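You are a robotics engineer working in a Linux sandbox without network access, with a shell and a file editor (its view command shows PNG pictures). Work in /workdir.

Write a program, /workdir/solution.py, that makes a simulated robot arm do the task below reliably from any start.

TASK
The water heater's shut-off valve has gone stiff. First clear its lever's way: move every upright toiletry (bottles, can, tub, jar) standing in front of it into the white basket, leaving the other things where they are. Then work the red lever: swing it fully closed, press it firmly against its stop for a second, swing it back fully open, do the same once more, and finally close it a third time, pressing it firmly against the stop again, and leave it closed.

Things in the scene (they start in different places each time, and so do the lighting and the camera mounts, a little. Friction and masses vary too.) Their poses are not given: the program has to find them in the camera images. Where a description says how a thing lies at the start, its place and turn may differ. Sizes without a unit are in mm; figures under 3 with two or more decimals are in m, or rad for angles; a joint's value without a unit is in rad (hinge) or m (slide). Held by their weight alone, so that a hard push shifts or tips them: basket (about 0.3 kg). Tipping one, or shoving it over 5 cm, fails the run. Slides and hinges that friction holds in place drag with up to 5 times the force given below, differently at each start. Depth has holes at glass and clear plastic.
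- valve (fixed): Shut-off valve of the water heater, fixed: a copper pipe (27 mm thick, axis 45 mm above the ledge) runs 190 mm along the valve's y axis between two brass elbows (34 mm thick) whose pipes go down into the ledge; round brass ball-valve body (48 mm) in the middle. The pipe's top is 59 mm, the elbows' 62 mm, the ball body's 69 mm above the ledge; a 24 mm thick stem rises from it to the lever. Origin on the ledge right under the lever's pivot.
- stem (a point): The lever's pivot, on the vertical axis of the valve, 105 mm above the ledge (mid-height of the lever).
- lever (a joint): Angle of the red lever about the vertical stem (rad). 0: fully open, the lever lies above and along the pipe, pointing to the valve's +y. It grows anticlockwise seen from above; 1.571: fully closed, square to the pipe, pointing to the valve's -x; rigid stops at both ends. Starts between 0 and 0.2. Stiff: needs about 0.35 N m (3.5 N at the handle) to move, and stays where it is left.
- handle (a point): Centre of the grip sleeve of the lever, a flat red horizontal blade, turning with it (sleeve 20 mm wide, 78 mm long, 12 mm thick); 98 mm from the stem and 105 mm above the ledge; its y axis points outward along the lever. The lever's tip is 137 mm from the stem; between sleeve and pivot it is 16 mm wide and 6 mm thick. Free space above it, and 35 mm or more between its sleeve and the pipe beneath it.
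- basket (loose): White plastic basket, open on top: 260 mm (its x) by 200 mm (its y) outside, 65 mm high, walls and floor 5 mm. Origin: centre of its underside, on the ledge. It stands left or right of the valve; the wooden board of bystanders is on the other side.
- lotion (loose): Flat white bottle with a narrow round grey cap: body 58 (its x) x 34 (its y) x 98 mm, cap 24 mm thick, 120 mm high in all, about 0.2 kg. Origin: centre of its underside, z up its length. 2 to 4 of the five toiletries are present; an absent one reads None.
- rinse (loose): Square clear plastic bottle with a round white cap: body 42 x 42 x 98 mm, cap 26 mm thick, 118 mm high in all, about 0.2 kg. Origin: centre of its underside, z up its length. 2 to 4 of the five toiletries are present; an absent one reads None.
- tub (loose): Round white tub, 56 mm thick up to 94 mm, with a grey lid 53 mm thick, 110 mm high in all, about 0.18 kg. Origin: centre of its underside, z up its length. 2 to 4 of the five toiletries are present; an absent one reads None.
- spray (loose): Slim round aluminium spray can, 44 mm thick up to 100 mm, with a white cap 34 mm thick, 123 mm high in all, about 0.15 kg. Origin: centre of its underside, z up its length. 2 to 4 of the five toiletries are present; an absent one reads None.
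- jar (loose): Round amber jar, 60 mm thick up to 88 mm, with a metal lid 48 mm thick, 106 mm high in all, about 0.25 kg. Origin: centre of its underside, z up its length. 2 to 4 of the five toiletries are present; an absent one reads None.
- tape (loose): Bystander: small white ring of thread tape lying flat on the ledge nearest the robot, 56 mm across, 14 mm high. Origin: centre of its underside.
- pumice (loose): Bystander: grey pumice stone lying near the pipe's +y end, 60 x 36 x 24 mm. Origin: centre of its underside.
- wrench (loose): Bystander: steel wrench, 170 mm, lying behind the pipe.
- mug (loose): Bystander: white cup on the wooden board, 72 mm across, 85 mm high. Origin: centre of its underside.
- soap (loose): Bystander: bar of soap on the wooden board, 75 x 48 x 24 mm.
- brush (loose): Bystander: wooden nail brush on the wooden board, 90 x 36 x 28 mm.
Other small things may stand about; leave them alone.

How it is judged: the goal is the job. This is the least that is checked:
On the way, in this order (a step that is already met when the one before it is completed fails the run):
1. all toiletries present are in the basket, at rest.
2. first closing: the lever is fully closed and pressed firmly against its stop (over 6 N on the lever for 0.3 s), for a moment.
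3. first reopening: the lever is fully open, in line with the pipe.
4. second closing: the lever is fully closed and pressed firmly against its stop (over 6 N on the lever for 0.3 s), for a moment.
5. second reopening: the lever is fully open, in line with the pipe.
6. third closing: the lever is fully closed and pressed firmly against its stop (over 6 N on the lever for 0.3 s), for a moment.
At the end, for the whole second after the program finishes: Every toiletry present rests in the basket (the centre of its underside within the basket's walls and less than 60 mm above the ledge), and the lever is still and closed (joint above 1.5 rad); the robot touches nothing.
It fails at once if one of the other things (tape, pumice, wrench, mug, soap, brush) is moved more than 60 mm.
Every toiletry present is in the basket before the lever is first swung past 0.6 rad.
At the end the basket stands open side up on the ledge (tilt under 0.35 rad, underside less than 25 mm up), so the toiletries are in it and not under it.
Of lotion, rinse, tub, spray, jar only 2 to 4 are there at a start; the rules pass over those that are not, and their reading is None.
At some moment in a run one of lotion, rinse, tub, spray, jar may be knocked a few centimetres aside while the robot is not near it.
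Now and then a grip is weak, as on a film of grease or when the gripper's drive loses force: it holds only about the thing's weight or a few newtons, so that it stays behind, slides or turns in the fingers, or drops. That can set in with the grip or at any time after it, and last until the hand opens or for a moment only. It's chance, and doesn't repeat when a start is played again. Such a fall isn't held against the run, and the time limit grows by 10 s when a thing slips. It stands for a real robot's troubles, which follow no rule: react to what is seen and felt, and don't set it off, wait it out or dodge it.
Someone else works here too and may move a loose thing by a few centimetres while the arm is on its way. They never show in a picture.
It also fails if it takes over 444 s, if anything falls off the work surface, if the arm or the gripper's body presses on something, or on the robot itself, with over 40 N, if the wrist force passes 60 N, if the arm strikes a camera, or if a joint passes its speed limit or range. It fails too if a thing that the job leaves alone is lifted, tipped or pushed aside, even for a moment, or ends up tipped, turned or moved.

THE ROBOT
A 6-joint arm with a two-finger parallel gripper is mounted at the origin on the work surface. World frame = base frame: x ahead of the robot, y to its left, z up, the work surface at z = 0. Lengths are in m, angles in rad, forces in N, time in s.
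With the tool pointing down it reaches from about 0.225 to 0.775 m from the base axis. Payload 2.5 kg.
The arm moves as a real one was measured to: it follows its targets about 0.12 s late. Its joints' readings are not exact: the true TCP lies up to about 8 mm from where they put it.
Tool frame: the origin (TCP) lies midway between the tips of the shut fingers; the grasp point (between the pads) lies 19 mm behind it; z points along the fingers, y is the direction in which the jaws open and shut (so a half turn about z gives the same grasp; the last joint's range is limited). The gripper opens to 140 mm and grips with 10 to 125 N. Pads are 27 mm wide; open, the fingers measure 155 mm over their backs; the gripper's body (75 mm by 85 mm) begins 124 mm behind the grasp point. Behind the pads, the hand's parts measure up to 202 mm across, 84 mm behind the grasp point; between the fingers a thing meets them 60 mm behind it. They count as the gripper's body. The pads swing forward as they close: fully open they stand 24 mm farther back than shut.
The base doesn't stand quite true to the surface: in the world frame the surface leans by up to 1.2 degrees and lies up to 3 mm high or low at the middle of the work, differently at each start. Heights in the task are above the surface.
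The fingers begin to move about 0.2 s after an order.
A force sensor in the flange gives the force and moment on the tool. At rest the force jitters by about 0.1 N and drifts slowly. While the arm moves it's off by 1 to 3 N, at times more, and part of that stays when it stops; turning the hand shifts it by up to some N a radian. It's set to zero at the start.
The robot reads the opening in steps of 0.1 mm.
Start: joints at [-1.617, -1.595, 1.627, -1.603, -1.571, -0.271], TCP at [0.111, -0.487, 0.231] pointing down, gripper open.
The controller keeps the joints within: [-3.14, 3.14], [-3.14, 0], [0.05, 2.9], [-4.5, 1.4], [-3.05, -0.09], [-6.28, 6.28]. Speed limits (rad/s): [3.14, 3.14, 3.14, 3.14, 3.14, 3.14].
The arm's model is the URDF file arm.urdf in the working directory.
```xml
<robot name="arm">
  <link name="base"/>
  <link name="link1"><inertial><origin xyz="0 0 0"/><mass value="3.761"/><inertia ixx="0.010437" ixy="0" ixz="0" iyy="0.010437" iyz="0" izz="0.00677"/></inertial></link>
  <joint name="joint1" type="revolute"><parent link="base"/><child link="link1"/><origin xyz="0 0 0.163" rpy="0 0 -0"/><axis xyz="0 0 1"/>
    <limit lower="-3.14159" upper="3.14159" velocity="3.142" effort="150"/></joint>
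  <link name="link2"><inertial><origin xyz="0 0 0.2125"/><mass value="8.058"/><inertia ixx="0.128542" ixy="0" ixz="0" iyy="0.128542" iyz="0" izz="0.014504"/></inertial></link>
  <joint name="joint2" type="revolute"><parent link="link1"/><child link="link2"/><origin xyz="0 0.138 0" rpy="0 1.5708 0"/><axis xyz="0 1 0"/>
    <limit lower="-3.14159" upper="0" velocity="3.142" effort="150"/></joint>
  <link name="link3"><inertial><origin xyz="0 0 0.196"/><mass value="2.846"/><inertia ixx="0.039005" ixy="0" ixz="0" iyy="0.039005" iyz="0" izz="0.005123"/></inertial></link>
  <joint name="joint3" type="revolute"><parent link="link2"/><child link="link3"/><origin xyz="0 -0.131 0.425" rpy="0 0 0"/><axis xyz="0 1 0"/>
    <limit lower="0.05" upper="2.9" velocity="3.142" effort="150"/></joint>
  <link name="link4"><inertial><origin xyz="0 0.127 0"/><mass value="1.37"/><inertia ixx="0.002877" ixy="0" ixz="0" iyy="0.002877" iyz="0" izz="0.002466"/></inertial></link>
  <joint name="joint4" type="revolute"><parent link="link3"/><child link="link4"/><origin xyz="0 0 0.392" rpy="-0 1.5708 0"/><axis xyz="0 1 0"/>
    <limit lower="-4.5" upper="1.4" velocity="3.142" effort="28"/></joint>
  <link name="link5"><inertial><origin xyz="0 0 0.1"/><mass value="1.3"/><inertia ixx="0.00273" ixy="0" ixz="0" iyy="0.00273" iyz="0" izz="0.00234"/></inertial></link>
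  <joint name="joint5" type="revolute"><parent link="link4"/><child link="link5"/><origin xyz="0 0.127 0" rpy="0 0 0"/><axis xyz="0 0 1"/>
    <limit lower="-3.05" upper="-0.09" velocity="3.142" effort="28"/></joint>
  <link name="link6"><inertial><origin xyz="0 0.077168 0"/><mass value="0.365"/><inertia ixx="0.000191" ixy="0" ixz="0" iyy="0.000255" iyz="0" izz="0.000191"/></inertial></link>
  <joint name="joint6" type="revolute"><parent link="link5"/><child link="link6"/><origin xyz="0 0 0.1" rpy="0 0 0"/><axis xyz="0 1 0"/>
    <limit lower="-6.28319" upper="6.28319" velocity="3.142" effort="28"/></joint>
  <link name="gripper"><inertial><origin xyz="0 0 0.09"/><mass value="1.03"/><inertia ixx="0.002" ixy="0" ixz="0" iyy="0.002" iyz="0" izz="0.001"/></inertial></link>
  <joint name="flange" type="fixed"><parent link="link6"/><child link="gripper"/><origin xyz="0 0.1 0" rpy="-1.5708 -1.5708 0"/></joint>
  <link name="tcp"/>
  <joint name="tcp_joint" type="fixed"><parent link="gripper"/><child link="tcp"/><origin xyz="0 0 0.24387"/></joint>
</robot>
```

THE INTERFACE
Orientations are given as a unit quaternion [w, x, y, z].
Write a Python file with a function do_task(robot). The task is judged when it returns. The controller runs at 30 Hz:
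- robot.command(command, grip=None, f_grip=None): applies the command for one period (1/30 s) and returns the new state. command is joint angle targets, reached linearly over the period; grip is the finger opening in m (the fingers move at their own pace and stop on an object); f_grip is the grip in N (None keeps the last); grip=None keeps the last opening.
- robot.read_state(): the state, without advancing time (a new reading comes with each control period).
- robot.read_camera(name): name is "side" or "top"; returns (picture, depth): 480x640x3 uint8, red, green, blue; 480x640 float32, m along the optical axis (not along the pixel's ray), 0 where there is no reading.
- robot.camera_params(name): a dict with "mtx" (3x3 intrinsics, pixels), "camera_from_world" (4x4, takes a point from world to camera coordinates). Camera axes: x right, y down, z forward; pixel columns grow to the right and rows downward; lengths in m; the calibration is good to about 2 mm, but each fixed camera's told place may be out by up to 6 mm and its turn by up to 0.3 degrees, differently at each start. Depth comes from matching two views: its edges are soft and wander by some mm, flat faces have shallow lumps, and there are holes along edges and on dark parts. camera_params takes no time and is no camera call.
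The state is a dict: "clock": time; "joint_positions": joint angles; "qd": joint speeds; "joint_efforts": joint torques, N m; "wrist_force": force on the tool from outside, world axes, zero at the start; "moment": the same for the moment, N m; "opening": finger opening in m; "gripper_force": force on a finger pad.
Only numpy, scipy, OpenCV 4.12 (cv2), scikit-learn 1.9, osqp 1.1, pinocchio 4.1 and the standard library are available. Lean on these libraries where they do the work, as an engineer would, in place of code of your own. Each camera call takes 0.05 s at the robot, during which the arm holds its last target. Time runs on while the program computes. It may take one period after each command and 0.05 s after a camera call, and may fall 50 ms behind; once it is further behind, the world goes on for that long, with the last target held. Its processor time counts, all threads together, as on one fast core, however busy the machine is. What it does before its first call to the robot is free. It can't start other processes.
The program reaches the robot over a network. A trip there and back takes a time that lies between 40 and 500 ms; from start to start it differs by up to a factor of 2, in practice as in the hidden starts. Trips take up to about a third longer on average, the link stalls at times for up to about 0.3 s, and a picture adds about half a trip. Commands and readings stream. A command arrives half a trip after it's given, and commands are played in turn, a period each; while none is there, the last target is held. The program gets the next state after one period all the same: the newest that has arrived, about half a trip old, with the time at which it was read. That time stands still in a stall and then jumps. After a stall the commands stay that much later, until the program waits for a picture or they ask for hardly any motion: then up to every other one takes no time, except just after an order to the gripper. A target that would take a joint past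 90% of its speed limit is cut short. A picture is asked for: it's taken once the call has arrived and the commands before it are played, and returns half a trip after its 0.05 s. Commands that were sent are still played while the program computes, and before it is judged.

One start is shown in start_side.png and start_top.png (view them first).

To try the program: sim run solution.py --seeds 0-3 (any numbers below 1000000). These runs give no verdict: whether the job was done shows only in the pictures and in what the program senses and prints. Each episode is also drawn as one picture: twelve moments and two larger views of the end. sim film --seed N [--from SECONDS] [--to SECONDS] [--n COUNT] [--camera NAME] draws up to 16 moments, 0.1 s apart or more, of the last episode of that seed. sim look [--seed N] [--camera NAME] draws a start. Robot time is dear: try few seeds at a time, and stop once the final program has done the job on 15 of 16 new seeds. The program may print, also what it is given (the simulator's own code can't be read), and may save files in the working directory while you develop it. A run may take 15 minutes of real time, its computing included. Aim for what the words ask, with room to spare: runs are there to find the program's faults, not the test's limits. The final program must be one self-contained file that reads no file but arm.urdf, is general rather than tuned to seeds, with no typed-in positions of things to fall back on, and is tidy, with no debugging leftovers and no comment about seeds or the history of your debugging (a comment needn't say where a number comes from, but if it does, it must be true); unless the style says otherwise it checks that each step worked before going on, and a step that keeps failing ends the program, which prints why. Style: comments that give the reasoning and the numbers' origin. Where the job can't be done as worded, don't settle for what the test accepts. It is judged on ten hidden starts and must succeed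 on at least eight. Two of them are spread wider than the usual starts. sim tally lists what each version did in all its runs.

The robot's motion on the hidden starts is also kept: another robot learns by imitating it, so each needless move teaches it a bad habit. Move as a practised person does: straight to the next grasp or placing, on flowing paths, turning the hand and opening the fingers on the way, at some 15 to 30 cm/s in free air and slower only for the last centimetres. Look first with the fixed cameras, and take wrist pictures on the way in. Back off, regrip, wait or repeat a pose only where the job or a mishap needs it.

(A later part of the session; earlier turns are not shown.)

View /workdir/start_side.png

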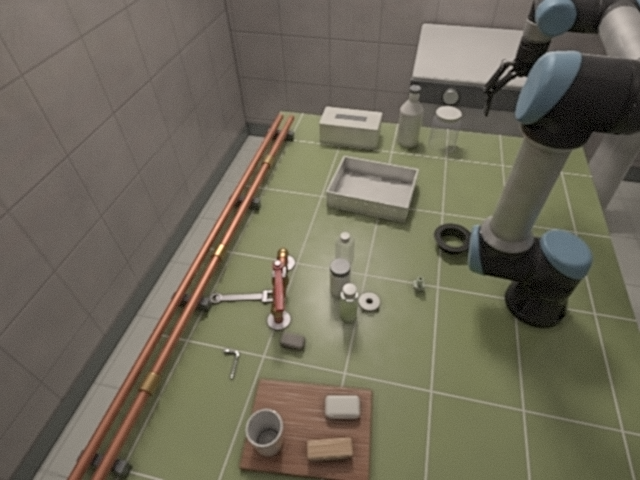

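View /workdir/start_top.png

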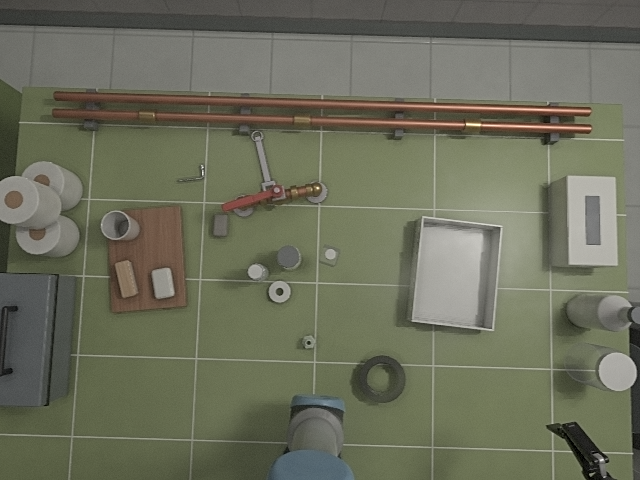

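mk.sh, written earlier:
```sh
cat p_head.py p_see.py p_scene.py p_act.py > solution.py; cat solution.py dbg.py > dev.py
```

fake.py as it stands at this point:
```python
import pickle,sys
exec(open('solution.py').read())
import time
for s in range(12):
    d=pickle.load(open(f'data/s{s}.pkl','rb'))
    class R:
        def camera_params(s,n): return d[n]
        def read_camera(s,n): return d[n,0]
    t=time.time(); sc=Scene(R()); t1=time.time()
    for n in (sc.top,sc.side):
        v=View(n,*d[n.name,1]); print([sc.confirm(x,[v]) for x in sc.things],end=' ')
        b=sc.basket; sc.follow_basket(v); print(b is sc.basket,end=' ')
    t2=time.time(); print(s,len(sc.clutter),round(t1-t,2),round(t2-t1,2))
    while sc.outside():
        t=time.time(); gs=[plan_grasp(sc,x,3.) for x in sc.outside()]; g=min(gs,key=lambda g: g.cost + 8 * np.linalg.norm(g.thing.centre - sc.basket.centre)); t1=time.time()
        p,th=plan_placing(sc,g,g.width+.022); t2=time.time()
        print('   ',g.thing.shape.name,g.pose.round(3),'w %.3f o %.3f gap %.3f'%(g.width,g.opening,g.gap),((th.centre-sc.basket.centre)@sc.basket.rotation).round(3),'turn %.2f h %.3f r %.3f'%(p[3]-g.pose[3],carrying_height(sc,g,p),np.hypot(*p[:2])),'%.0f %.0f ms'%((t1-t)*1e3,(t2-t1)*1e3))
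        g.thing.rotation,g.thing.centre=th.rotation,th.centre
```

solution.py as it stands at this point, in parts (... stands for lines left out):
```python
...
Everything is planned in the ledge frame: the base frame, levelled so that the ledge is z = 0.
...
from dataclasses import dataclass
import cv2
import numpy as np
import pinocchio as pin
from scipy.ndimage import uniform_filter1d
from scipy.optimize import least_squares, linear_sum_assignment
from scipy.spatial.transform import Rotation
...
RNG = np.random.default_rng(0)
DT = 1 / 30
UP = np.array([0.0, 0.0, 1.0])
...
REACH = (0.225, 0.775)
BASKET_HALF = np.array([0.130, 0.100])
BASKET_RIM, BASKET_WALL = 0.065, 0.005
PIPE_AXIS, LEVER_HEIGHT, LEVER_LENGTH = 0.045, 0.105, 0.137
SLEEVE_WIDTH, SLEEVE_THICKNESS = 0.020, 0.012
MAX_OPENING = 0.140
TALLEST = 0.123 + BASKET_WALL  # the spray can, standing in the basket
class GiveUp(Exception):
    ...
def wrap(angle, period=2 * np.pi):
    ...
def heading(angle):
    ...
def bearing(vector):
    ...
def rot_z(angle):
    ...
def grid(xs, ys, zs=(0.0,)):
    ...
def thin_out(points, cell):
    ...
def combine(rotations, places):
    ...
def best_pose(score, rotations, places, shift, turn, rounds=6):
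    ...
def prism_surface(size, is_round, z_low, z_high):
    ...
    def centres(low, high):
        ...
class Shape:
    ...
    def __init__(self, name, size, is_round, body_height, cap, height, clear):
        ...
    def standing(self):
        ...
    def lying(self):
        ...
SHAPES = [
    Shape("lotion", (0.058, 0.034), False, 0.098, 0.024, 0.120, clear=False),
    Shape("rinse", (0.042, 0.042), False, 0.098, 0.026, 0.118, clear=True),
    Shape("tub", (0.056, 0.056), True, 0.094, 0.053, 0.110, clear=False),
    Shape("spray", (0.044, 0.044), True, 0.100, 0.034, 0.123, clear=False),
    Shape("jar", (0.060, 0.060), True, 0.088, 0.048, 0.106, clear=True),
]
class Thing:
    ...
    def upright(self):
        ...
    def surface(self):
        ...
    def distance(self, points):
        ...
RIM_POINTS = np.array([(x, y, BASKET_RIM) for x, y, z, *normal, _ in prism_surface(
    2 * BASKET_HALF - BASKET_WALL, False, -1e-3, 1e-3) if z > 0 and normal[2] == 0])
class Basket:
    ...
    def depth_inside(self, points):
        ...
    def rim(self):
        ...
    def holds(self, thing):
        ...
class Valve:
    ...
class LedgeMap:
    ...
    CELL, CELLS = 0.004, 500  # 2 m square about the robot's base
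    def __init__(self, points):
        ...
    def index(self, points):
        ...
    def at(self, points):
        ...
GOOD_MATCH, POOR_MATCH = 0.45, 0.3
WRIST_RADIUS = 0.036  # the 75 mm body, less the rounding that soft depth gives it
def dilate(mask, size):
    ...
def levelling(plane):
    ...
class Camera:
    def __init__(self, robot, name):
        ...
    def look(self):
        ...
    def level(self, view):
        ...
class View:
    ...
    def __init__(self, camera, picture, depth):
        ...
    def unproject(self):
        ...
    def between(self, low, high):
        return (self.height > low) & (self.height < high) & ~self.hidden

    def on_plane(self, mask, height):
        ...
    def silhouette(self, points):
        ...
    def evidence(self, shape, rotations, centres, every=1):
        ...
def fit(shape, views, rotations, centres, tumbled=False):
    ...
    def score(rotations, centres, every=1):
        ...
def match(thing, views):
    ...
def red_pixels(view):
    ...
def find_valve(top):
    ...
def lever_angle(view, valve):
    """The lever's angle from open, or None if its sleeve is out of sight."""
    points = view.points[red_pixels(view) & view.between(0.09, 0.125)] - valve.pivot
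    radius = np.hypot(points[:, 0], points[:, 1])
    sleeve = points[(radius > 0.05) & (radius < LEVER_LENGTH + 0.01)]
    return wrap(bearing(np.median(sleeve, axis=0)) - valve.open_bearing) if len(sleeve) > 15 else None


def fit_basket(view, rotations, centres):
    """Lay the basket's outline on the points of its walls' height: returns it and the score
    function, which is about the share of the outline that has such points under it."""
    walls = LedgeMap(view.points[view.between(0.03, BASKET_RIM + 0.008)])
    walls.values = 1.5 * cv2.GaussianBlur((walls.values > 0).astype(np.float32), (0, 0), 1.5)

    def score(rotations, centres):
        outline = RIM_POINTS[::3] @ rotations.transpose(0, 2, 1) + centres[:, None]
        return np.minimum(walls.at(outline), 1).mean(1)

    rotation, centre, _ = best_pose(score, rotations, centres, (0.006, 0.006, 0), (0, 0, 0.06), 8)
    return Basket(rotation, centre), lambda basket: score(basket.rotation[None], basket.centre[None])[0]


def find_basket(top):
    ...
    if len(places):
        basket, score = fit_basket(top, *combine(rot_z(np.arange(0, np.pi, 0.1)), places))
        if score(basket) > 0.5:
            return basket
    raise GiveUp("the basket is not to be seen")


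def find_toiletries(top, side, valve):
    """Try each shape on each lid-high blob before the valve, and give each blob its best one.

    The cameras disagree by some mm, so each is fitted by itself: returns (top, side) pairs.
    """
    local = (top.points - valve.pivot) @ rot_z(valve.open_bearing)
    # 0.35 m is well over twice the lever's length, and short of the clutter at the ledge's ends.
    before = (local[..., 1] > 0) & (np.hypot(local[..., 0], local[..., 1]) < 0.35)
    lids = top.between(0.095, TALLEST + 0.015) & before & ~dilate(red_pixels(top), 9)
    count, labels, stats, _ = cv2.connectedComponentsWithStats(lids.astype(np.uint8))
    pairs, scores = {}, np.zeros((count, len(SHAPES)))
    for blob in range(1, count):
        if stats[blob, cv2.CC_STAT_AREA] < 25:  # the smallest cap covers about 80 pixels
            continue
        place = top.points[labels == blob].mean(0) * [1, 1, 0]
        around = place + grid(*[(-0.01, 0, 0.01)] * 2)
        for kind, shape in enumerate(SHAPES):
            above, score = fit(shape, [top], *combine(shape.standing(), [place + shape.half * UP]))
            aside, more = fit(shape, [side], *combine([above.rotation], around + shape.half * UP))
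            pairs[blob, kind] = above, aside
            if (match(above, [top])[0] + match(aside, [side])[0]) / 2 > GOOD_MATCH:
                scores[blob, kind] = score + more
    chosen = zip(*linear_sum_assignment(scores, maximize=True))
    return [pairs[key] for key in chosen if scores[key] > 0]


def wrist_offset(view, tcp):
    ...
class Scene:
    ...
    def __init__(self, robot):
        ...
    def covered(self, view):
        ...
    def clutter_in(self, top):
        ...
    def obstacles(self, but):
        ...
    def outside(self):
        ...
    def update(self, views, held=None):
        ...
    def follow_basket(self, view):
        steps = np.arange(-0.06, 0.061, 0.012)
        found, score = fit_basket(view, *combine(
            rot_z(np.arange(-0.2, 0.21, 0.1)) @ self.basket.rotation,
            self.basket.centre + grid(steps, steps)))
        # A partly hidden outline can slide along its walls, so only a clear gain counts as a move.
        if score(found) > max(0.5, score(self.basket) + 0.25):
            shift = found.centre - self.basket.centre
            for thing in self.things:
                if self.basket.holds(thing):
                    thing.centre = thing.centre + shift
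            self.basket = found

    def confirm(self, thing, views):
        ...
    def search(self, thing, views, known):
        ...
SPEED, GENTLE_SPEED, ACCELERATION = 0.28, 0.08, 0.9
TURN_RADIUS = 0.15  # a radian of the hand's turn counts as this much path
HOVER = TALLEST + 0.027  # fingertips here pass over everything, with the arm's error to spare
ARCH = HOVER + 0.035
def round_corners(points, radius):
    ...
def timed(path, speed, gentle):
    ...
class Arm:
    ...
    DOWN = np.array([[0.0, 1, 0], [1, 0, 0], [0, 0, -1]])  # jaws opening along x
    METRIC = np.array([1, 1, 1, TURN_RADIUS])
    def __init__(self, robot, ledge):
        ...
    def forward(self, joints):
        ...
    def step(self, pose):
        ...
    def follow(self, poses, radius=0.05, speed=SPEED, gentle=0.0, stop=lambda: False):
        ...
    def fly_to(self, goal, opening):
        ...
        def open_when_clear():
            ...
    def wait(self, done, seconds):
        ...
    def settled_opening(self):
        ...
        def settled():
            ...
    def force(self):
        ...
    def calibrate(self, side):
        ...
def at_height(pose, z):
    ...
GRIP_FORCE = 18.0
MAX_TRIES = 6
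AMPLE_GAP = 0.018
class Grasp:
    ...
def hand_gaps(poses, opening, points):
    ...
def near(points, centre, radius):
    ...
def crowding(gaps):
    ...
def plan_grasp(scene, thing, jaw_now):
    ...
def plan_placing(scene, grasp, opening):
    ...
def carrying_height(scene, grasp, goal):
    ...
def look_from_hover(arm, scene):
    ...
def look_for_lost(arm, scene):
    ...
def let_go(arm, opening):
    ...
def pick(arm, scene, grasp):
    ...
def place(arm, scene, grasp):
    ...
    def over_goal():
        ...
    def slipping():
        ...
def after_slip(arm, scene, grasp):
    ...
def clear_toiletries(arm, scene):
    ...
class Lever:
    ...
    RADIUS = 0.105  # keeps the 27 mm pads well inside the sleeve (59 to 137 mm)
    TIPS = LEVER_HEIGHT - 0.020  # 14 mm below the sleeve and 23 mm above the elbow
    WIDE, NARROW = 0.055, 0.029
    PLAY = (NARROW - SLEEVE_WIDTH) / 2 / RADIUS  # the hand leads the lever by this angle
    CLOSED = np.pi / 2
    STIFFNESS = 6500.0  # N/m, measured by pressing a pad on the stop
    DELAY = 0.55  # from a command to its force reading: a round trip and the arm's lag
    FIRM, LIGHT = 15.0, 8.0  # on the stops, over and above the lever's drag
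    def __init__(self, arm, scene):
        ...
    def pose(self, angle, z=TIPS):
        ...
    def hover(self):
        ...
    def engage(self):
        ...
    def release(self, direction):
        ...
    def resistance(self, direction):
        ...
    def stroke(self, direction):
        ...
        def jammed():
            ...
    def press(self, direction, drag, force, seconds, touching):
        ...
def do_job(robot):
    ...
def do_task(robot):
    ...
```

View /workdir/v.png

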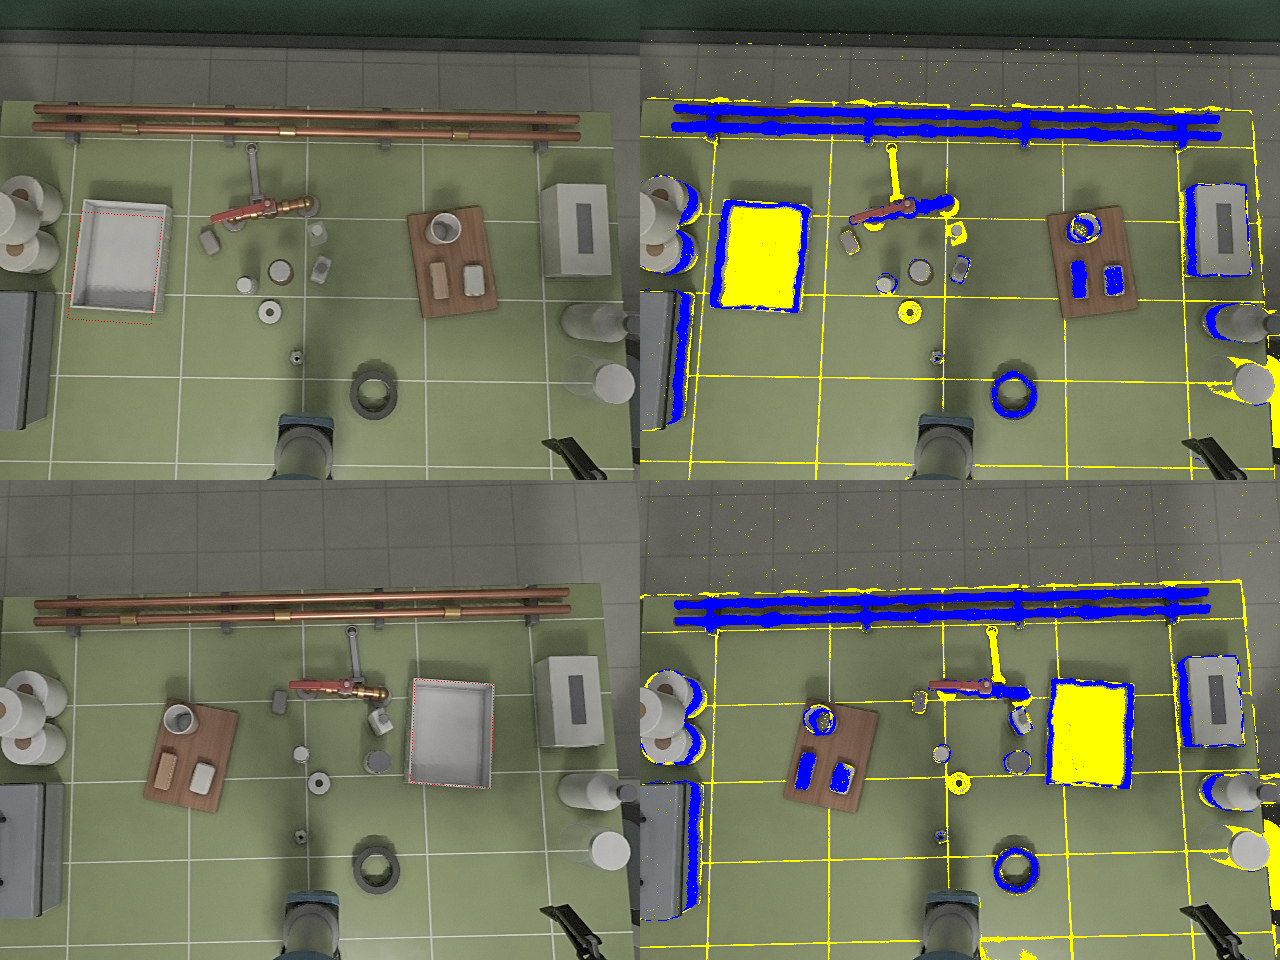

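```bash
cd /workdir; python - <<'E'
s=open('p_see.py').read()
i=s.index('def fit_basket'); j=s.index('def find_toiletries')
s=s[:i]+'''def basket_score(view):
    """A function that scores basket poses: about the share of the rim with a wall under it."""
    walls = LedgeMap(view.points[view.between(0.03, BASKET_RIM + 0.008)])
    occupied = walls.values > 0
    # The sharp term centres the rim on the walls; the broad one leads there from afar.
    sharp = np.minimum(1.5 * cv2.GaussianBlur(occupied.astype(np.float32), (0, 0), 1.5), 1)
    distance = cv2.distanceTransform((~occupied).astype(np.uint8), cv2.DIST_L2, 3) * walls.CELL
    walls.values = (sharp + np.maximum(1 - distance / 0.035, 0)) / 2

    def score(rotations, centres):
        return walls.at(RIM_POINTS[::3] @ rotations.transpose(0, 2, 1) + centres[:, None]).mean(1)

    return score


def fit_basket(score, rotations, centres):
    rotation, centre, value = best_pose(score, rotations, centres, (0.012, 0.012, 0), (0, 0, 0.08), 10)
    return Basket(rotation, centre), value


def find_basket(top):
    places = grid(np.arange(REACH[0], REACH[1], 0.02), np.arange(-REACH[1], REACH[1], 0.02))
    places = places[np.linalg.norm(places, axis=1) < REACH[1] + 0.05]
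    turns = rot_z(np.arange(0, np.pi, np.pi / 16))
    basket, value = fit_basket(basket_score(top), *combine(turns, places))
    if value < 0.7:
        raise GiveUp("the basket is not to be seen")
    return basket


'''+s[j:]
s=s.replace("(self.height < high) & ~self.hidden","(self.height < high) & self.valid & ~self.hidden")
open('p_see.py','w').write(s)
s=open('p_scene.py').read()
i=s.index('        steps = np.arange(-0.06'); j=s.index('            shift = found.centre - self.basket')
s=s[:i]+'''        score, steps = basket_score(view), np.arange(-0.06, 0.061, 0.015)
        found, value = fit_basket(score, *combine(
            rot_z(np.array([-0.15, 0, 0.15])) @ self.basket.rotation,
            self.basket.centre + grid(steps, steps)))
        # A partly hidden outline can slide along its walls, so only a clear gain counts as a move.
        if value > max(0.65, score(self.basket.rotation[None], self.basket.centre[None])[0] + 0.18):
'''+s[j:]
open('p_scene.py','w').write(s)
E
sh mk.sh; OMP_NUM_THREADS=1 python fake.py | grep True; cat > t3.py <<'E'
import pickle
exec(open('solution.py').read())
for s in range(12):
    d=pickle.load(open(f'data/s{s}.pkl','rb'))
    class R:
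        def camera_params(s,n): return d[n]
        def read_camera(s,n): return d[n,0]
    c=Camera(R(),'top'); v=c.look(); c.level(v); sc=basket_score(v)
    B=[find_basket(v) for _ in range(6)]
    print(s,np.round(B[0].centre,3),np.ptp([b.centre for b in B],axis=0).round(4),[round(float(sc(b.rotation[None],b.centre[None])[0]),2) for b in B])
E
python t3.py
```

```bash
cd /workdir; sim run dev.py --seeds 0-1
```

```text
[True, True, True, True] True [True, True, True, True] True 0 10132 0.43 0.06
[True, True, True] True [True, True, True] True 1 9390 0.31 0.05
[True, True, True] True [True, True, True] True 2 10358 0.28 0.05
[True, True] True [True, True] True 3 10670 0.25 0.05
[True, True, True] True [True, True, True] True 4 10340 0.3 0.05
[True, True] True [True, True] True 5 9867 0.26 0.04
[True, True, True, True] True [True, True, True, True] True 6 9895 0.34 0.06
[True, True, True] True [True, True, True] True 7 10153 0.26 0.05
[True, True] True [True, True] True 8 10476 0.38 0.06
[True, True, True, True] True [True, True, True, True] True 9 10374 0.31 0.05
[True, True, True] True [True, True, True] True 10 10565 0.28 0.05
[True, True] True [True, True] True 11 11165 0.21 0.04
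0 [ 0.534 -0.218  0.   ] [0.0006 0.0005 0.    ] [0.92, 0.92, 0.92, 0.92, 0.92, 0.92]
1 [ 0.429 -0.255  0.   ] [0.0008 0.0009 0.    ] [0.95, 0.94, 0.94, 0.95, 0.95, 0.95]
2 [ 0.492 -0.298  0.   ] [0.0014 0.0021 0.    ] [0.94, 0.94, 0.94, 0.94, 0.94, 0.94]
3 [ 0.478 -0.442  0.   ] [0.0011 0.0012 0.    ] [0.94, 0.94, 0.94, 0.93, 0.94, 0.94]
4 [ 0.545 -0.36   0.   ] [0.0015 0.0015 0.    ] [0.93, 0.93, 0.93, 0.93, 0.93, 0.92]
5 [0.455 0.382 0.   ] [0.0015 0.0018 0.    ] [0.96, 0.96, 0.96, 0.96, 0.96, 0.96]
6 [0.54  0.446 0.   ] [0.0006 0.0006 0.    ] [0.94, 0.94, 0.94, 0.94, 0.94, 0.94]
7 [ 0.463 -0.241  0.   ] [0.0003 0.0006 0.    ] [0.94, 0.94, 0.94, 0.94, 0.94, 0.94]
8 [0.552 0.333 0.   ] [0.0016 0.0016 0.    ] [0.93, 0.92, 0.93, 0.92, 0.92, 0.92]
9 [0.447 0.409 0.   ] [0.0021 0.0008 0.    ] [0.96, 0.96, 0.96, 0.96, 0.96, 0.96]
10 [ 0.42  -0.357  0.   ] [0.0006 0.0007 0.    ] [0.96, 0.96, 0.96, 0.96, 0.96, 0.96]
11 [0.416 0.425 0.   ] [0.0003 0.001  0.    ] [0.94, 0.94, 0.94, 0.94, 0.94, 0.94]
```

```text
seed 0: ran (54.19 s, 0.56 s of it while the program computed)
  peaks (forces smoothed over 0.04 s; joint_speed as a share of its limit): {'wrist_N': 33.48, 'joint_speed': 0.49}; upsets: ['rinse knocked at 49.5 s']
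  printed:
    found: rinse, jar, spray, tub
    4.3 wrist_offset [0 0] (7ms)
    6.1 pick ('tub', ([485, -18, 48], 'w', 55, 'gap', 37, 'F', 18.1)) (215ms)
    6.1 plan_placing ([60, -45, 53], np.float64(-0.0)) (9ms)
    11.6 wrist_offset [ 1 -1] (7ms)
    13.4 pick ('jar', ([507, 67, 44], 'w', 59, 'gap', 35, 'F', 18.4)) (216ms)
    13.4 plan_placing ([-60, -45, 50], np.float64(-0.0)) (11ms)
    19.6 wrist_offset [-1  0] (5ms)
    21.3 pick ('rinse', ([580, 154, 56], 'w', 42, 'gap', 36, 'F', 18.6)) (208ms)
    21.3 plan_placing ([-60, 45, 55], np.float64(-0.26)) (17ms)
    27.6 wrist_offset [0 0] (6ms)
    27.6 search ('jar', ['side'], 'LOST', [0.0, 0.0, 1.0], '0.92 0.43', np.True_) (23ms)
    29.3 search ('jar', ['top'], [473, -266, 49], [0.0, 0.0, 1.0], '0.82 0.96', np.True_) (37ms)
    29.5 pick ('spray', ([495, 170, 61], 'w', 43, 'gap', 50, 'F', 18.4)) (242ms)
    29.5 plan_placing ([60, 45, 56], np.float64(-0.0)) (36ms)
    35.5 wrist_offset [ 1 -1] (8ms)
    35.5 lever_angle (np.float64(0.011), np.float64(0.0)) (9ms)
    39.6 press (True, 1, 'drag 6.1 felt 16.6 pad 24.9', 'angle 1.596') (57ms)
    43.0 press (True, -1, 'drag 12.3 felt 5.0 pad 18.1', 'angle -0.101') (59ms)
    46.3 press (True, 1, 'drag 6.9 felt 13.6 pad 23.1', 'angle 1.602') (48ms)
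    48.3 press (True, -1, 'drag 11.3 felt 5.6 pad 17.9', 'angle -0.101') (8ms)
    51.4 press (True, 1, 'drag 6.5 felt 15.2 pad 24.0', 'angle 1.602') (49ms)
    52.7 lever_angle (np.float64(1.495), np.float64(0.0)) (6ms)
    52.7 search ('rinse', ['side'], [433, -170, 54], [0.0, 0.0, 1.0], '0.94 0.74', np.True_) (36ms)
    done: toiletries in the basket, valve closed three times and left closed
    ID 110559
seed 1: ran (49.78 s, 0.29 s of it while the program computed)
  peaks (forces smoothed over 0.04 s; joint_speed as a share of its limit): {'wrist_N': 37.58, 'joint_speed': 0.49}; upsets: ['rinse knocked at 41.4 s']
  printed:
    found: jar, rinse, lotion
    4.7 wrist_offset [-4  2] (7ms)
    6.6 pick ('jar', ([582, 21, 44], 'w', 59, 'gap', 21, 'F', 18.8)) (205ms)
    6.6 plan_placing ([-60, -45, 50], np.float64(0.26)) (8ms)
    13.4 wrist_offset [2 0] (8ms)
    15.2 pick ('lotion', ([453, 182, 58], 'w', 33, 'gap', 44, 'F', 18.6)) (232ms)
    15.2 plan_placing ([60, -45, 55], np.float64(-0.0)) (15ms)
    22.3 wrist_offset [ 0 -1] (7ms)
    24.1 pick ('rinse', ([541, 195, 56], 'w', 41, 'gap', 19, 'F', 18.3)) (212ms)
    24.1 plan_placing ([-60, 45, 55], np.float64(-0.0)) (11ms)
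    31.0 wrist_offset [2 1] (5ms)
    31.0 lever_angle (np.float64(-0.017), np.float64(-0.034)) (6ms)
    35.0 press (True, 1, 'drag 13.3 felt 18.4 pad 27.0', 'angle 1.579') (47ms)
    38.3 press (True, -1, 'drag 9.0 felt 4.9 pad 13.4', 'angle -0.078') (56ms)
    41.5 press (True, 1, 'drag 13.2 felt 15.1 pad 23.2', 'angle 1.579') (46ms)
    43.7 press (True, -1, 'drag 9.1 felt 8.7 pad 17.5', 'angle -0.078') (14ms)
    46.8 press (True, 1, 'drag 13.3 felt 14.7 pad 23.1', 'angle 1.579') (44ms)
    48.3 lever_angle (np.float64(1.494), np.float64(-0.034)) (8ms)
    48.3 search ('rinse', ['side'], [330, -221, 13], [0.14, 0.97, -0.22], '0.90 0.57', np.True_) (49ms)
    done: toiletries in the basket, valve closed three times and left closed
    ID 147087
seed 0 drawn, picture: /workdir/pics/film_15_0.png
seed 1 drawn, picture: /workdir/pics/film_15_1.png
2 run
```

View /workdir/pics/film_15_1.png

```bash
cd /workdir; sim tally; cat > lg.py <<'E'
import pickle,sys,numpy as np,pinocchio as pin
np.set_printoptions(precision=1,suppress=True,linewidth=200)
d=pickle.load(open(f'data/r{sys.argv[1]}.pkl','rb')); L=d['log']; m=pin.buildModelFromUrdf('arm.urdf'); D=m.createData()
def fk(q): pin.framesForwardKinematics(m,D,q); return D.oMf[m.getFrameId('tcp')].translation*1e3
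for r in L[(L[:,0]>float(sys.argv[2]))&(L[:,0]<float(sys.argv[3]))][::int(sys.argv[4])]: print('%.2f'%r[0],fk(r[1:7]),fk(r[7:13]),r[13:16],'o %.1f f %.1f cmd %.1f'%(r[16]*1e3,r[17],r[18]*1e3))
E
python lg.py 147087 4.5 11.5 3; python lg.py 147087 31.5 39 4
```

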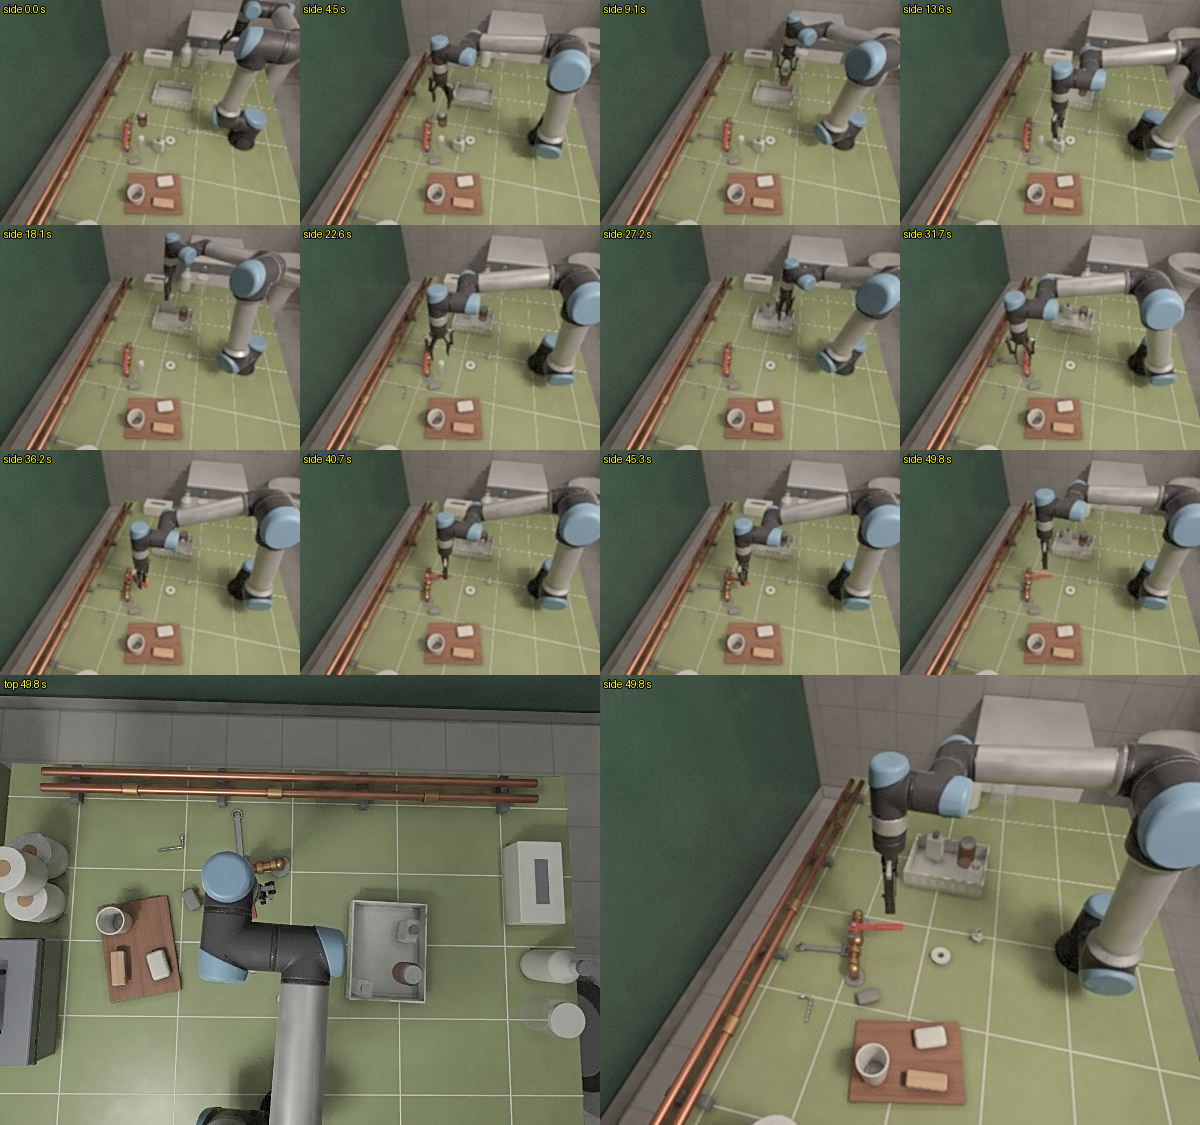

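```text
version 1, cap.py: 2 runs, on seeds 0-1; peak wrist force 0 N, highest fall 0 mm, largest shift of a thing to be left alone 0 mm
version 2, cap.py: 10 runs, on seeds 2-11; peak wrist force 0 N, highest fall 0 mm, largest shift of a thing to be left alone 0 mm
version 3, e1.py: 1 runs, on seeds 8; peak wrist force 35 N, highest fall 0 mm, largest shift of a thing to be left alone 0 mm
version 4, dev.py: 2 runs, on seeds 0-1; peak wrist force 38 N, highest fall 0 mm, largest shift of a thing to be left alone 0 mm
The program as it stands hasn't run.
4.74 [587.5  15.7 152.8] [587.5  15.7 153. ] [-1.4 -0.6  0.4] o 91.9 f 0.0 cmd 91.9
4.84 [588.2  15.5 150. ] [587.5  15.7 152.9] [-1.7 -0.5  0.4] o 91.9 f 0.0 cmd 91.9
4.92 [590.   14.9 139.8] [587.5  15.7 152.9] [-1.5 -0.3  0.3] o 91.9 f 0.0 cmd 91.9
5.04 [590.9  14.5 123.2] [587.5  15.7 152.9] [-1.9 -0.3  0.9] o 91.9 f 0.0 cmd 91.9
5.14 [590.6  14.5 105.2] [587.6  15.7 152.8] [-1.5 -0.5  1.2] o 91.9 f 0.0 cmd 91.9
5.23 [590.3  14.5  87.3] [588.2  15.5 150.9] [-1.6  0.8  1.1] o 91.9 f 0.0 cmd 91.9
5.33 [590.   14.6  70.9] [589.5  15.1 144.1] [-2.1 -0.3  1. ] o 91.9 f 0.0 cmd 91.9
5.42 [589.8  14.6  59.8] [590.6  14.7 133.5] [-1.6 -0.8  0.4] o 91.9 f 0.0 cmd 91.9
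5.54 [589.6  14.6  51.6] [590.9  14.5 114.6] [-0.3 -0.5  1.2] o 91.9 f 0.0 cmd 91.9
5.64 [589.5  14.6  44.7] [590.6  14.5  96.9] [-0.7 -0.1 -0.2] o 91.9 f 0.0 cmd 91.9
5.74 [589.4  14.6  42. ] [590.2  14.5  79.7] [-1.9  0.  -0.1] o 91.9 f 0.0 cmd 91.9
6.38 [589.4  14.6  41.9] [589.4  14.6  41.9] [-2.3 -0.1 -0.1] o 77.9 f 0.0 cmd 0.0
6.47 [589.4  14.6  41.9] [589.7  14.5  42.1] [-2.9 -1.6 -0.9] o 59.2 f 18.4 cmd 0.0
6.59 [589.4  14.6  41.9] [589.6  14.5  42.1] [-0.8 -0.6  1.6] o 59.2 f 18.8 cmd 0.0
6.69 [589.5  14.6  43.4] [589.6  14.5  42.1] [-0.9 -0.4  2. ] o 59.2 f 18.8 cmd 0.0
6.80 [589.6  14.6  50.9] [589.6  14.5  42.1] [-1.  -0.5  1.3] o 59.2 f 18.8 cmd 0.0
6.88 [589.9  14.6  67.4] [589.6  14.5  42.1] [-1.1 -0.4  1.7] o 59.2 f 18.8 cmd 0.0
6.98 [590.3  14.5  91.8] [589.6  14.5  42.1] [-1.  -0.7  0.6] o 59.2 f 18.8 cmd 0.0
7.09 [590.8  14.5 119.6] [589.2  14.7  42.8] [-1.6 -0.5 -3.7] o 59.2 f 18.5 cmd 0.0
7.18 [589.8  12.2 147.4] [589.1  14.7  47.5] [-2.5 -0.3 -5. ] o 59.2 f 18.5 cmd 0.0
7.28 [581.2  -1.2 169.6] [589.3  14.7  60. ] [-1.9 -1.3 -4.4] o 59.2 f 18.5 cmd 0.0
7.38 [566.5 -23.2 177.2] [589.8  14.6  75.1] [-2.2 -0.6 -4.6] o 59.2 f 18.5 cmd 0.0
7.48 [550.9 -46.3 177.5] [590.4  14.6 100.3] [-1.3 -0.2 -2.8] o 59.2 f 18.5 cmd 0.0
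7.60 [535.4 -69.4 177.8] [590.5  13.3 132.2] [-1.   1.  -3.4] o 59.2 f 18.5 cmd 0.0
7.67 [519.8 -92.5 178. ] [588.1   9.2 149.6] [-0.5  0.1 -1.8] o 59.2 f 18.5 cmd 0.0
7.80 [ 504.2 -115.6  178.3] [574.3 -12.3 172. ] [-1.8  0.2  0.7] o 59.2 f 18.5 cmd 0.0
7.89 [ 488.7 -138.7  178.6] [560.7 -32.4 176.3] [-1.1  0.3 -2.6] o 59.2 f 18.5 cmd 0.0
7.97 [ 473.1 -161.8  178.8] [547.8 -51.5 177.2] [-0.7  0.7 -2. ] o 59.2 f 18.5 cmd 0.0
8.08 [ 457.5 -184.9  179.1] [530.9 -76.4 177.7] [-1.5 -0.1 -2.3] o 59.2 f 18.5 cmd 0.0
8.20 [ 442.  -208.   179.3] [ 512.7 -103.4  178. ] [-1.   1.5 -3.5] o 59.2 f 18.5 cmd 0.0
8.29 [ 426.4 -231.1  179.6] [ 498.5 -124.5  178.2] [-2.   0.5 -1.6] o 59.2 f 18.5 cmd 0.0
8.37 [ 410.8 -254.2  179.8] [ 486.8 -141.8  178.4] [-1.6  0.2 -1.6] o 59.2 f 18.5 cmd 0.0
8.49 [ 395.3 -277.2  178.2] [ 467.4 -170.7  178.7] [-0.2  0.4 -3.6] o 59.2 f 18.5 cmd 0.0
8.58 [ 382.  -296.4  164.2] [ 453.1 -191.8  179. ] [-0.8  1.1 -3.2] o 59.2 f 18.5 cmd 57.2
8.69 [ 376.5 -303.9  138.2] [ 436.3 -216.8  179.2] [-1.1  0.  -3.6] o 59.2 f 18.5 cmd 57.2
8.79 [ 375.9 -304.1  110.8] [ 420.7 -239.9  179.5] [-0.2  0.  -3. ] o 59.2 f 18.5 cmd 57.2
8.89 [ 375.4 -304.1   88.1] [ 405.3 -263.   179.1] [-1.3 -0.8 -2.3] o 59.2 f 18.5 cmd 57.2
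9.00 [ 375.2 -304.1   73.7] [ 389.8 -286.3  171. ] [-1.6 -1.9 -0.6] o 59.2 f 18.5 cmd 57.2
9.08 [ 375.  -304.1   64.8] [ 381.5 -298.1  155. ] [-1.3 -2.5 -1.1] o 59.2 f 18.5 cmd 57.2
9.19 [ 374.9 -304.    57.1] [ 377.1 -303.4  127.1] [-0.8 -0.8 -1.3] o 59.2 f 18.5 cmd 57.2
9.28 [ 374.8 -304.    52.3] [ 375.9 -304.   104. ] [-0.3  0.2 -2.6] o 59.2 f 18.5 cmd 57.2
9.39 [ 374.8 -304.    51.4] [ 375.2 -303.8   83. ] [-1.3 -0.2 -4.2] o 59.2 f 18.5 cmd 57.2
10.05 [ 374.8 -304.    51.6] [ 374.8 -304.    51.4] [-1.3 -0.1  0.5] o 80.5 f 0.0 cmd 81.2
10.14 [ 374.8 -304.    54.5] [ 374.8 -304.    51.4] [-1.2 -0.6  0.2] o 81.2 f 0.0 cmd 81.2
10.24 [ 375.  -304.1   64.9] [ 374.8 -304.    51.4] [-1.1 -0.3  0.3] o 81.2 f 0.0 cmd 81.2
10.34 [ 375.4 -304.1   84.4] [ 374.8 -304.    51.4] [-0.9 -0.2  0.1] o 81.2 f 0.0 cmd 81.2
10.43 [ 375.8 -304.1  110.5] [ 374.7 -304.    51.5] [-1.  -0.3  0.5] o 81.2 f 0.0 cmd 81.2
10.55 [ 376.4 -304.1  138.5] [ 374.7 -303.9   54. ] [-0.6 -0.4 -1.4] o 81.2 f 0.0 cmd 81.2
10.64 [ 377.5 -300.5  166. ] [ 374.8 -303.8   61.5] [-0.8 -0.8 -1.9] o 81.2 f 0.0 cmd 66.0
10.74 [ 380.8 -283.9  186. ] [ 375.1 -303.9   77.6] [-0.5 -0.1 -1.7] o 81.2 f 0.0 cmd 66.0
10.83 [ 385.3 -259.4  191.3] [ 375.8 -304.3   98.2] [-1.5  0.7 -0.1] o 81.2 f 0.0 cmd 66.0
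10.94 [ 389.7 -234.4  191.2] [ 376.2 -304.3  124.2] [-0.5  0.8  0.2] o 81.2 f 0.0 cmd 66.0
11.03 [ 394.1 -209.3  191.2] [ 377.1 -303.   148.9] [-1.7 -1.8  0.8] o 81.2 f 0.0 cmd 66.0
11.12 [ 398.6 -184.2  191.1] [ 378.8 -296.1  169.8] [-0.6 -2.2  1.5] o 81.2 f 0.0 cmd 66.0
11.24 [ 403.  -159.1  191.1] [ 383.5 -272.2  187.4] [-0.6  0.2  1.4] o 66.1 f 0.0 cmd 66.0
11.34 [ 407.5 -134.   191. ] [ 387.7 -247.8  190.6] [-0.6  1.1  0.3] o 66.1 f 0.0 cmd 66.0
11.44 [ 411.9 -108.9  191. ] [ 392.1 -222.8  191.2] [-0.3 -1.6 -0.5] o 66.1 f 0.0 cmd 66.0
31.53 [621.8 225.8 100.8] [623.8 226.3 151.5] [0.1 0.1 0.8] o 55.1 f 0.0 cmd 55.0
31.66 [621.6 225.8  90. ] [623.4 226.1 143.6] [ 0.7 -0.1  0.8] o 55.1 f 0.0 cmd 55.0
31.80 [621.5 225.8  83.1] [622.5 225.8 123.3] [-0.1  0.3  0.1] o 55.1 f 0.0 cmd 55.0
31.93 [621.4 225.8  82.6] [621.9 225.8 105.9] [0.2 0.6 0.1] o 55.1 f 0.0 cmd 29.0
32.07 [618.4 225.1  82.6] [621.7 225.8  93.8] [ 0.3 -0.  -0.3] o 55.1 f 0.0 cmd 29.0
32.21 [607.6 221.6  82.8] [621.4 225.8  85. ] [-0.3  0.   0. ] o 55.1 f 0.0 cmd 29.0
32.33 [591.7 214.1  83.1] [621.4 225.8  82.8] [0.5 0.2 0.5] o 55.1 f 0.0 cmd 29.0
32.47 [576.8 203.5  83.3] [619.5 225.3  82.5] [0.8 0.5 0.4] o 49.0 f 0.0 cmd 29.0
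32.59 [563.9 190.5  83.6] [612.7 223.2  82.8] [ 8.6  2.9 -5.3] o 29.2 f 4.3 cmd 29.0
32.73 [553.4 175.5  83.7] [600.4 218.5  83. ] [ 9.   6.6 -4. ] o 29.2 f 4.5 cmd 29.0
32.87 [545.8 158.8  83.9] [584.2 209.4  83.3] [ 7.3 10.6 -2.8] o 29.2 f 4.6 cmd 29.0
33.00 [541.1 141.1  83.9] [570.2 197.9  83.6] [ 3.7 12.8 -1.8] o 29.2 f 4.7 cmd 29.0
33.12 [539.6 123.   83.9] [559.1 184.8  83.8] [ 2.3 13.5 -1.1] o 29.2 f 4.7 cmd 29.0
33.24 [540.6 108.8  83.9] [550.9 171.1  83.9] [ 2.1 13.2  1.8] o 29.2 f 4.7 cmd 29.0
33.40 [541.9 101.4  83.9] [543.3 150.8  84.1] [ 0.5 13.9  0.4] o 29.2 f 4.7 cmd 29.0
33.53 [543.   97.   83.8] [540.5 132.7  84.2] [ 0.2 14.   2.1] o 29.2 f 4.5 cmd 29.0
33.66 [543.2  96.   83.8] [540.7 117.3  84.3] [ 5.4 14.3  1.8] o 29.2 f 4.3 cmd 29.0
33.80 [543.7  94.4  83.8] [542.2 106.1  84.4] [ 7.6 14.1  0.3] o 29.2 f 4.0 cmd 29.0
33.94 [543.9  93.5  83.8] [543.4 100.   84.3] [ 6.5 14.2  1.3] o 29.2 f 5.0 cmd 29.0
34.08 [543.6  94.5  83.8] [543.8  99.4  84.3] [ 6.1 28.4  2.6] o 29.2 f 10.9 cmd 29.0
34.18 [543.3  95.8  83.8] [544.   99.2  84.3] [ 5.4 35.4  3. ] o 29.2 f 14.1 cmd 29.0
34.34 [543.2  96.3  83.8] [544.2  98.9  84.2] [ 3.9 42.2  4.1] o 29.2 f 17.8 cmd 29.0
34.46 [543.3  95.9  83.8] [544.2  99.1  84.2] [ 4.4 39.9  4. ] o 29.2 f 16.7 cmd 29.0
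34.60 [543.5  95.1  83.8] [543.9  99.4  84.3] [ 5.7 33.   2.9] o 29.2 f 13.0 cmd 29.0
34.73 [543.5  95.1  83.8] [543.8  99.5  84.3] [ 6.  28.8  2.1] o 29.2 f 11.0 cmd 29.0
34.87 [543.4  95.6  83.8] [543.8  99.4  84.3] [ 6.1 29.7  1.7] o 29.2 f 11.3 cmd 29.0
35.00 [543.2  96.   83.8] [543.9  99.2  84.3] [ 5.7 32.8  3.2] o 29.2 f 13.2 cmd 29.0
35.12 [543.   96.8  83.8] [544.   99.2  84.3] [ 5.4 34.4  3. ] o 29.2 f 13.6 cmd 29.0
35.27 [541.5 103.6  83.9] [543.9  99.4  84.3] [ 5.5 32.5  2.8] o 29.2 f 12.8 cmd 29.0
35.39 [539.7 118.7  83.9] [543.9  99.4  84.3] [ 5.8 30.5  2.2] o 29.2 f 11.8 cmd 29.0
35.53 [540.5 137.   83.9] [543.8  99.6  84.3] [ 6.2 26.1  2. ] o 29.2 f 9.9 cmd 29.0
35.67 [544.4 154.9  83.9] [542.3 101.3  84. ] [ 1.   3.6 -0.1] o 29.0 f 0.0 cmd 29.0
35.78 [551.4 171.8  83.8] [540.8 109.6  83.9] [ 2.1 -4.4  0.7] o 29.0 f 4.2 cmd 29.0
35.94 [561.3 187.3  83.6] [539.5 128.3  83.7] [-8.2 -6.3  5.4] o 29.0 f 4.8 cmd 29.0
36.08 [573.6 200.8  83.4] [541.7 146.5  83.5] [-10.4  -4.9   2.5] o 29.0 f 4.8 cmd 29.0
36.20 [588.2 211.9  83.1] [546.7 163.   83.3] [-12.9  -3.2   2.1] o 29.0 f 4.9 cmd 29.0
36.33 [602.6 219.6  82.9] [554.4 178.6  83. ] [-13.1  -2.3   1.7] o 29.0 f 4.9 cmd 29.0
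36.47 [611.5 223.   82.7] [566.  194.4  82.8] [-14.7   0.1   2.4] o 29.0 f 5.0 cmd 29.0
36.60 [616.9 224.7  82.6] [579.5 207.1  82.5] [-14.8   2.6   1.2] o 29.0 f 4.9 cmd 29.0
36.71 [618.5 225.1  82.6] [591.5 215.2  82.3] [-12.4   3.7   0.6] o 29.0 f 4.8 cmd 29.0
36.86 [619.7 225.4  82.6] [605.1 221.9  82. ] [-11.3   3.4  -0.6] o 29.0 f 4.6 cmd 29.0
37.00 [621.  225.7  82.6] [612.7 224.5  82. ] [-10.5   2.7   0.1] o 29.0 f 4.5 cmd 29.0
37.13 [621.5 225.8  82.6] [616.3 225.5  81.9] [-10.2   3.5  -0.9] o 29.0 f 4.4 cmd 29.0
37.27 [621.7 225.9  82.6] [617.5 225.8  81.9] [-10.7   3.3  -0.7] o 29.0 f 4.4 cmd 29.0
37.40 [622.  225.9  82.5] [618.9 226.2  81.9] [-9.6  3.5 -1. ] o 29.0 f 4.4 cmd 29.0
37.53 [623.1 226.2  82.5] [619.8 226.4  81.8] [-9.9  2.9 -0.7] o 29.0 f 4.4 cmd 29.0
37.66 [624.  226.4  82.5] [620.1 226.4  81.8] [-10.3   3.1  -1. ] o 29.0 f 4.4 cmd 29.0
37.80 [624.6 226.5  82.5] [620.5 226.5  81.8] [-9.9  3.2 -0.8] o 29.0 f 4.4 cmd 29.0
37.93 [624.9 226.5  82.5] [621.3 226.7  81.8] [-10.2   3.3  -0.9] o 29.0 f 4.4 cmd 29.0
38.07 [625.4 226.6  82.5] [622.2 226.9  81.8] [-10.    3.1  -1.2] o 29.0 f 4.4 cmd 29.0
38.20 [626.3 226.8  82.5] [622.8 227.   81.8] [-11.7   2.2   0.3] o 29.0 f 5.6 cmd 29.0
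38.32 [626.  226.7  82.5] [622.9 227.   81.7] [-14.4   1.1   1.4] o 29.0 f 6.7 cmd 29.0
38.47 [624.3 226.4  82.5] [623.  227.   81.7] [-17.7  -0.2   3.2] o 29.0 f 8.5 cmd 29.0
38.60 [615.4 224.2  82.7] [623.3 227.   81.6] [-23.1  -1.5   6.3] o 29.2 f 11.4 cmd 29.0
38.73 [599.9 218.4  82.9] [623.4 226.9  81.6] [-23.8  -2.1   7.3] o 29.2 f 12.0 cmd 29.0
38.87 [584.  209.1  83.2] [623.  226.9  81.7] [-14.7   1.3   1.3] o 29.2 f 7.2 cmd 29.0
38.99 [570.  197.3  83.5] [620.1 225.5  82.4] [0.7 0.3 0.2] o 29.0 f 0.0 cmd 29.0
```

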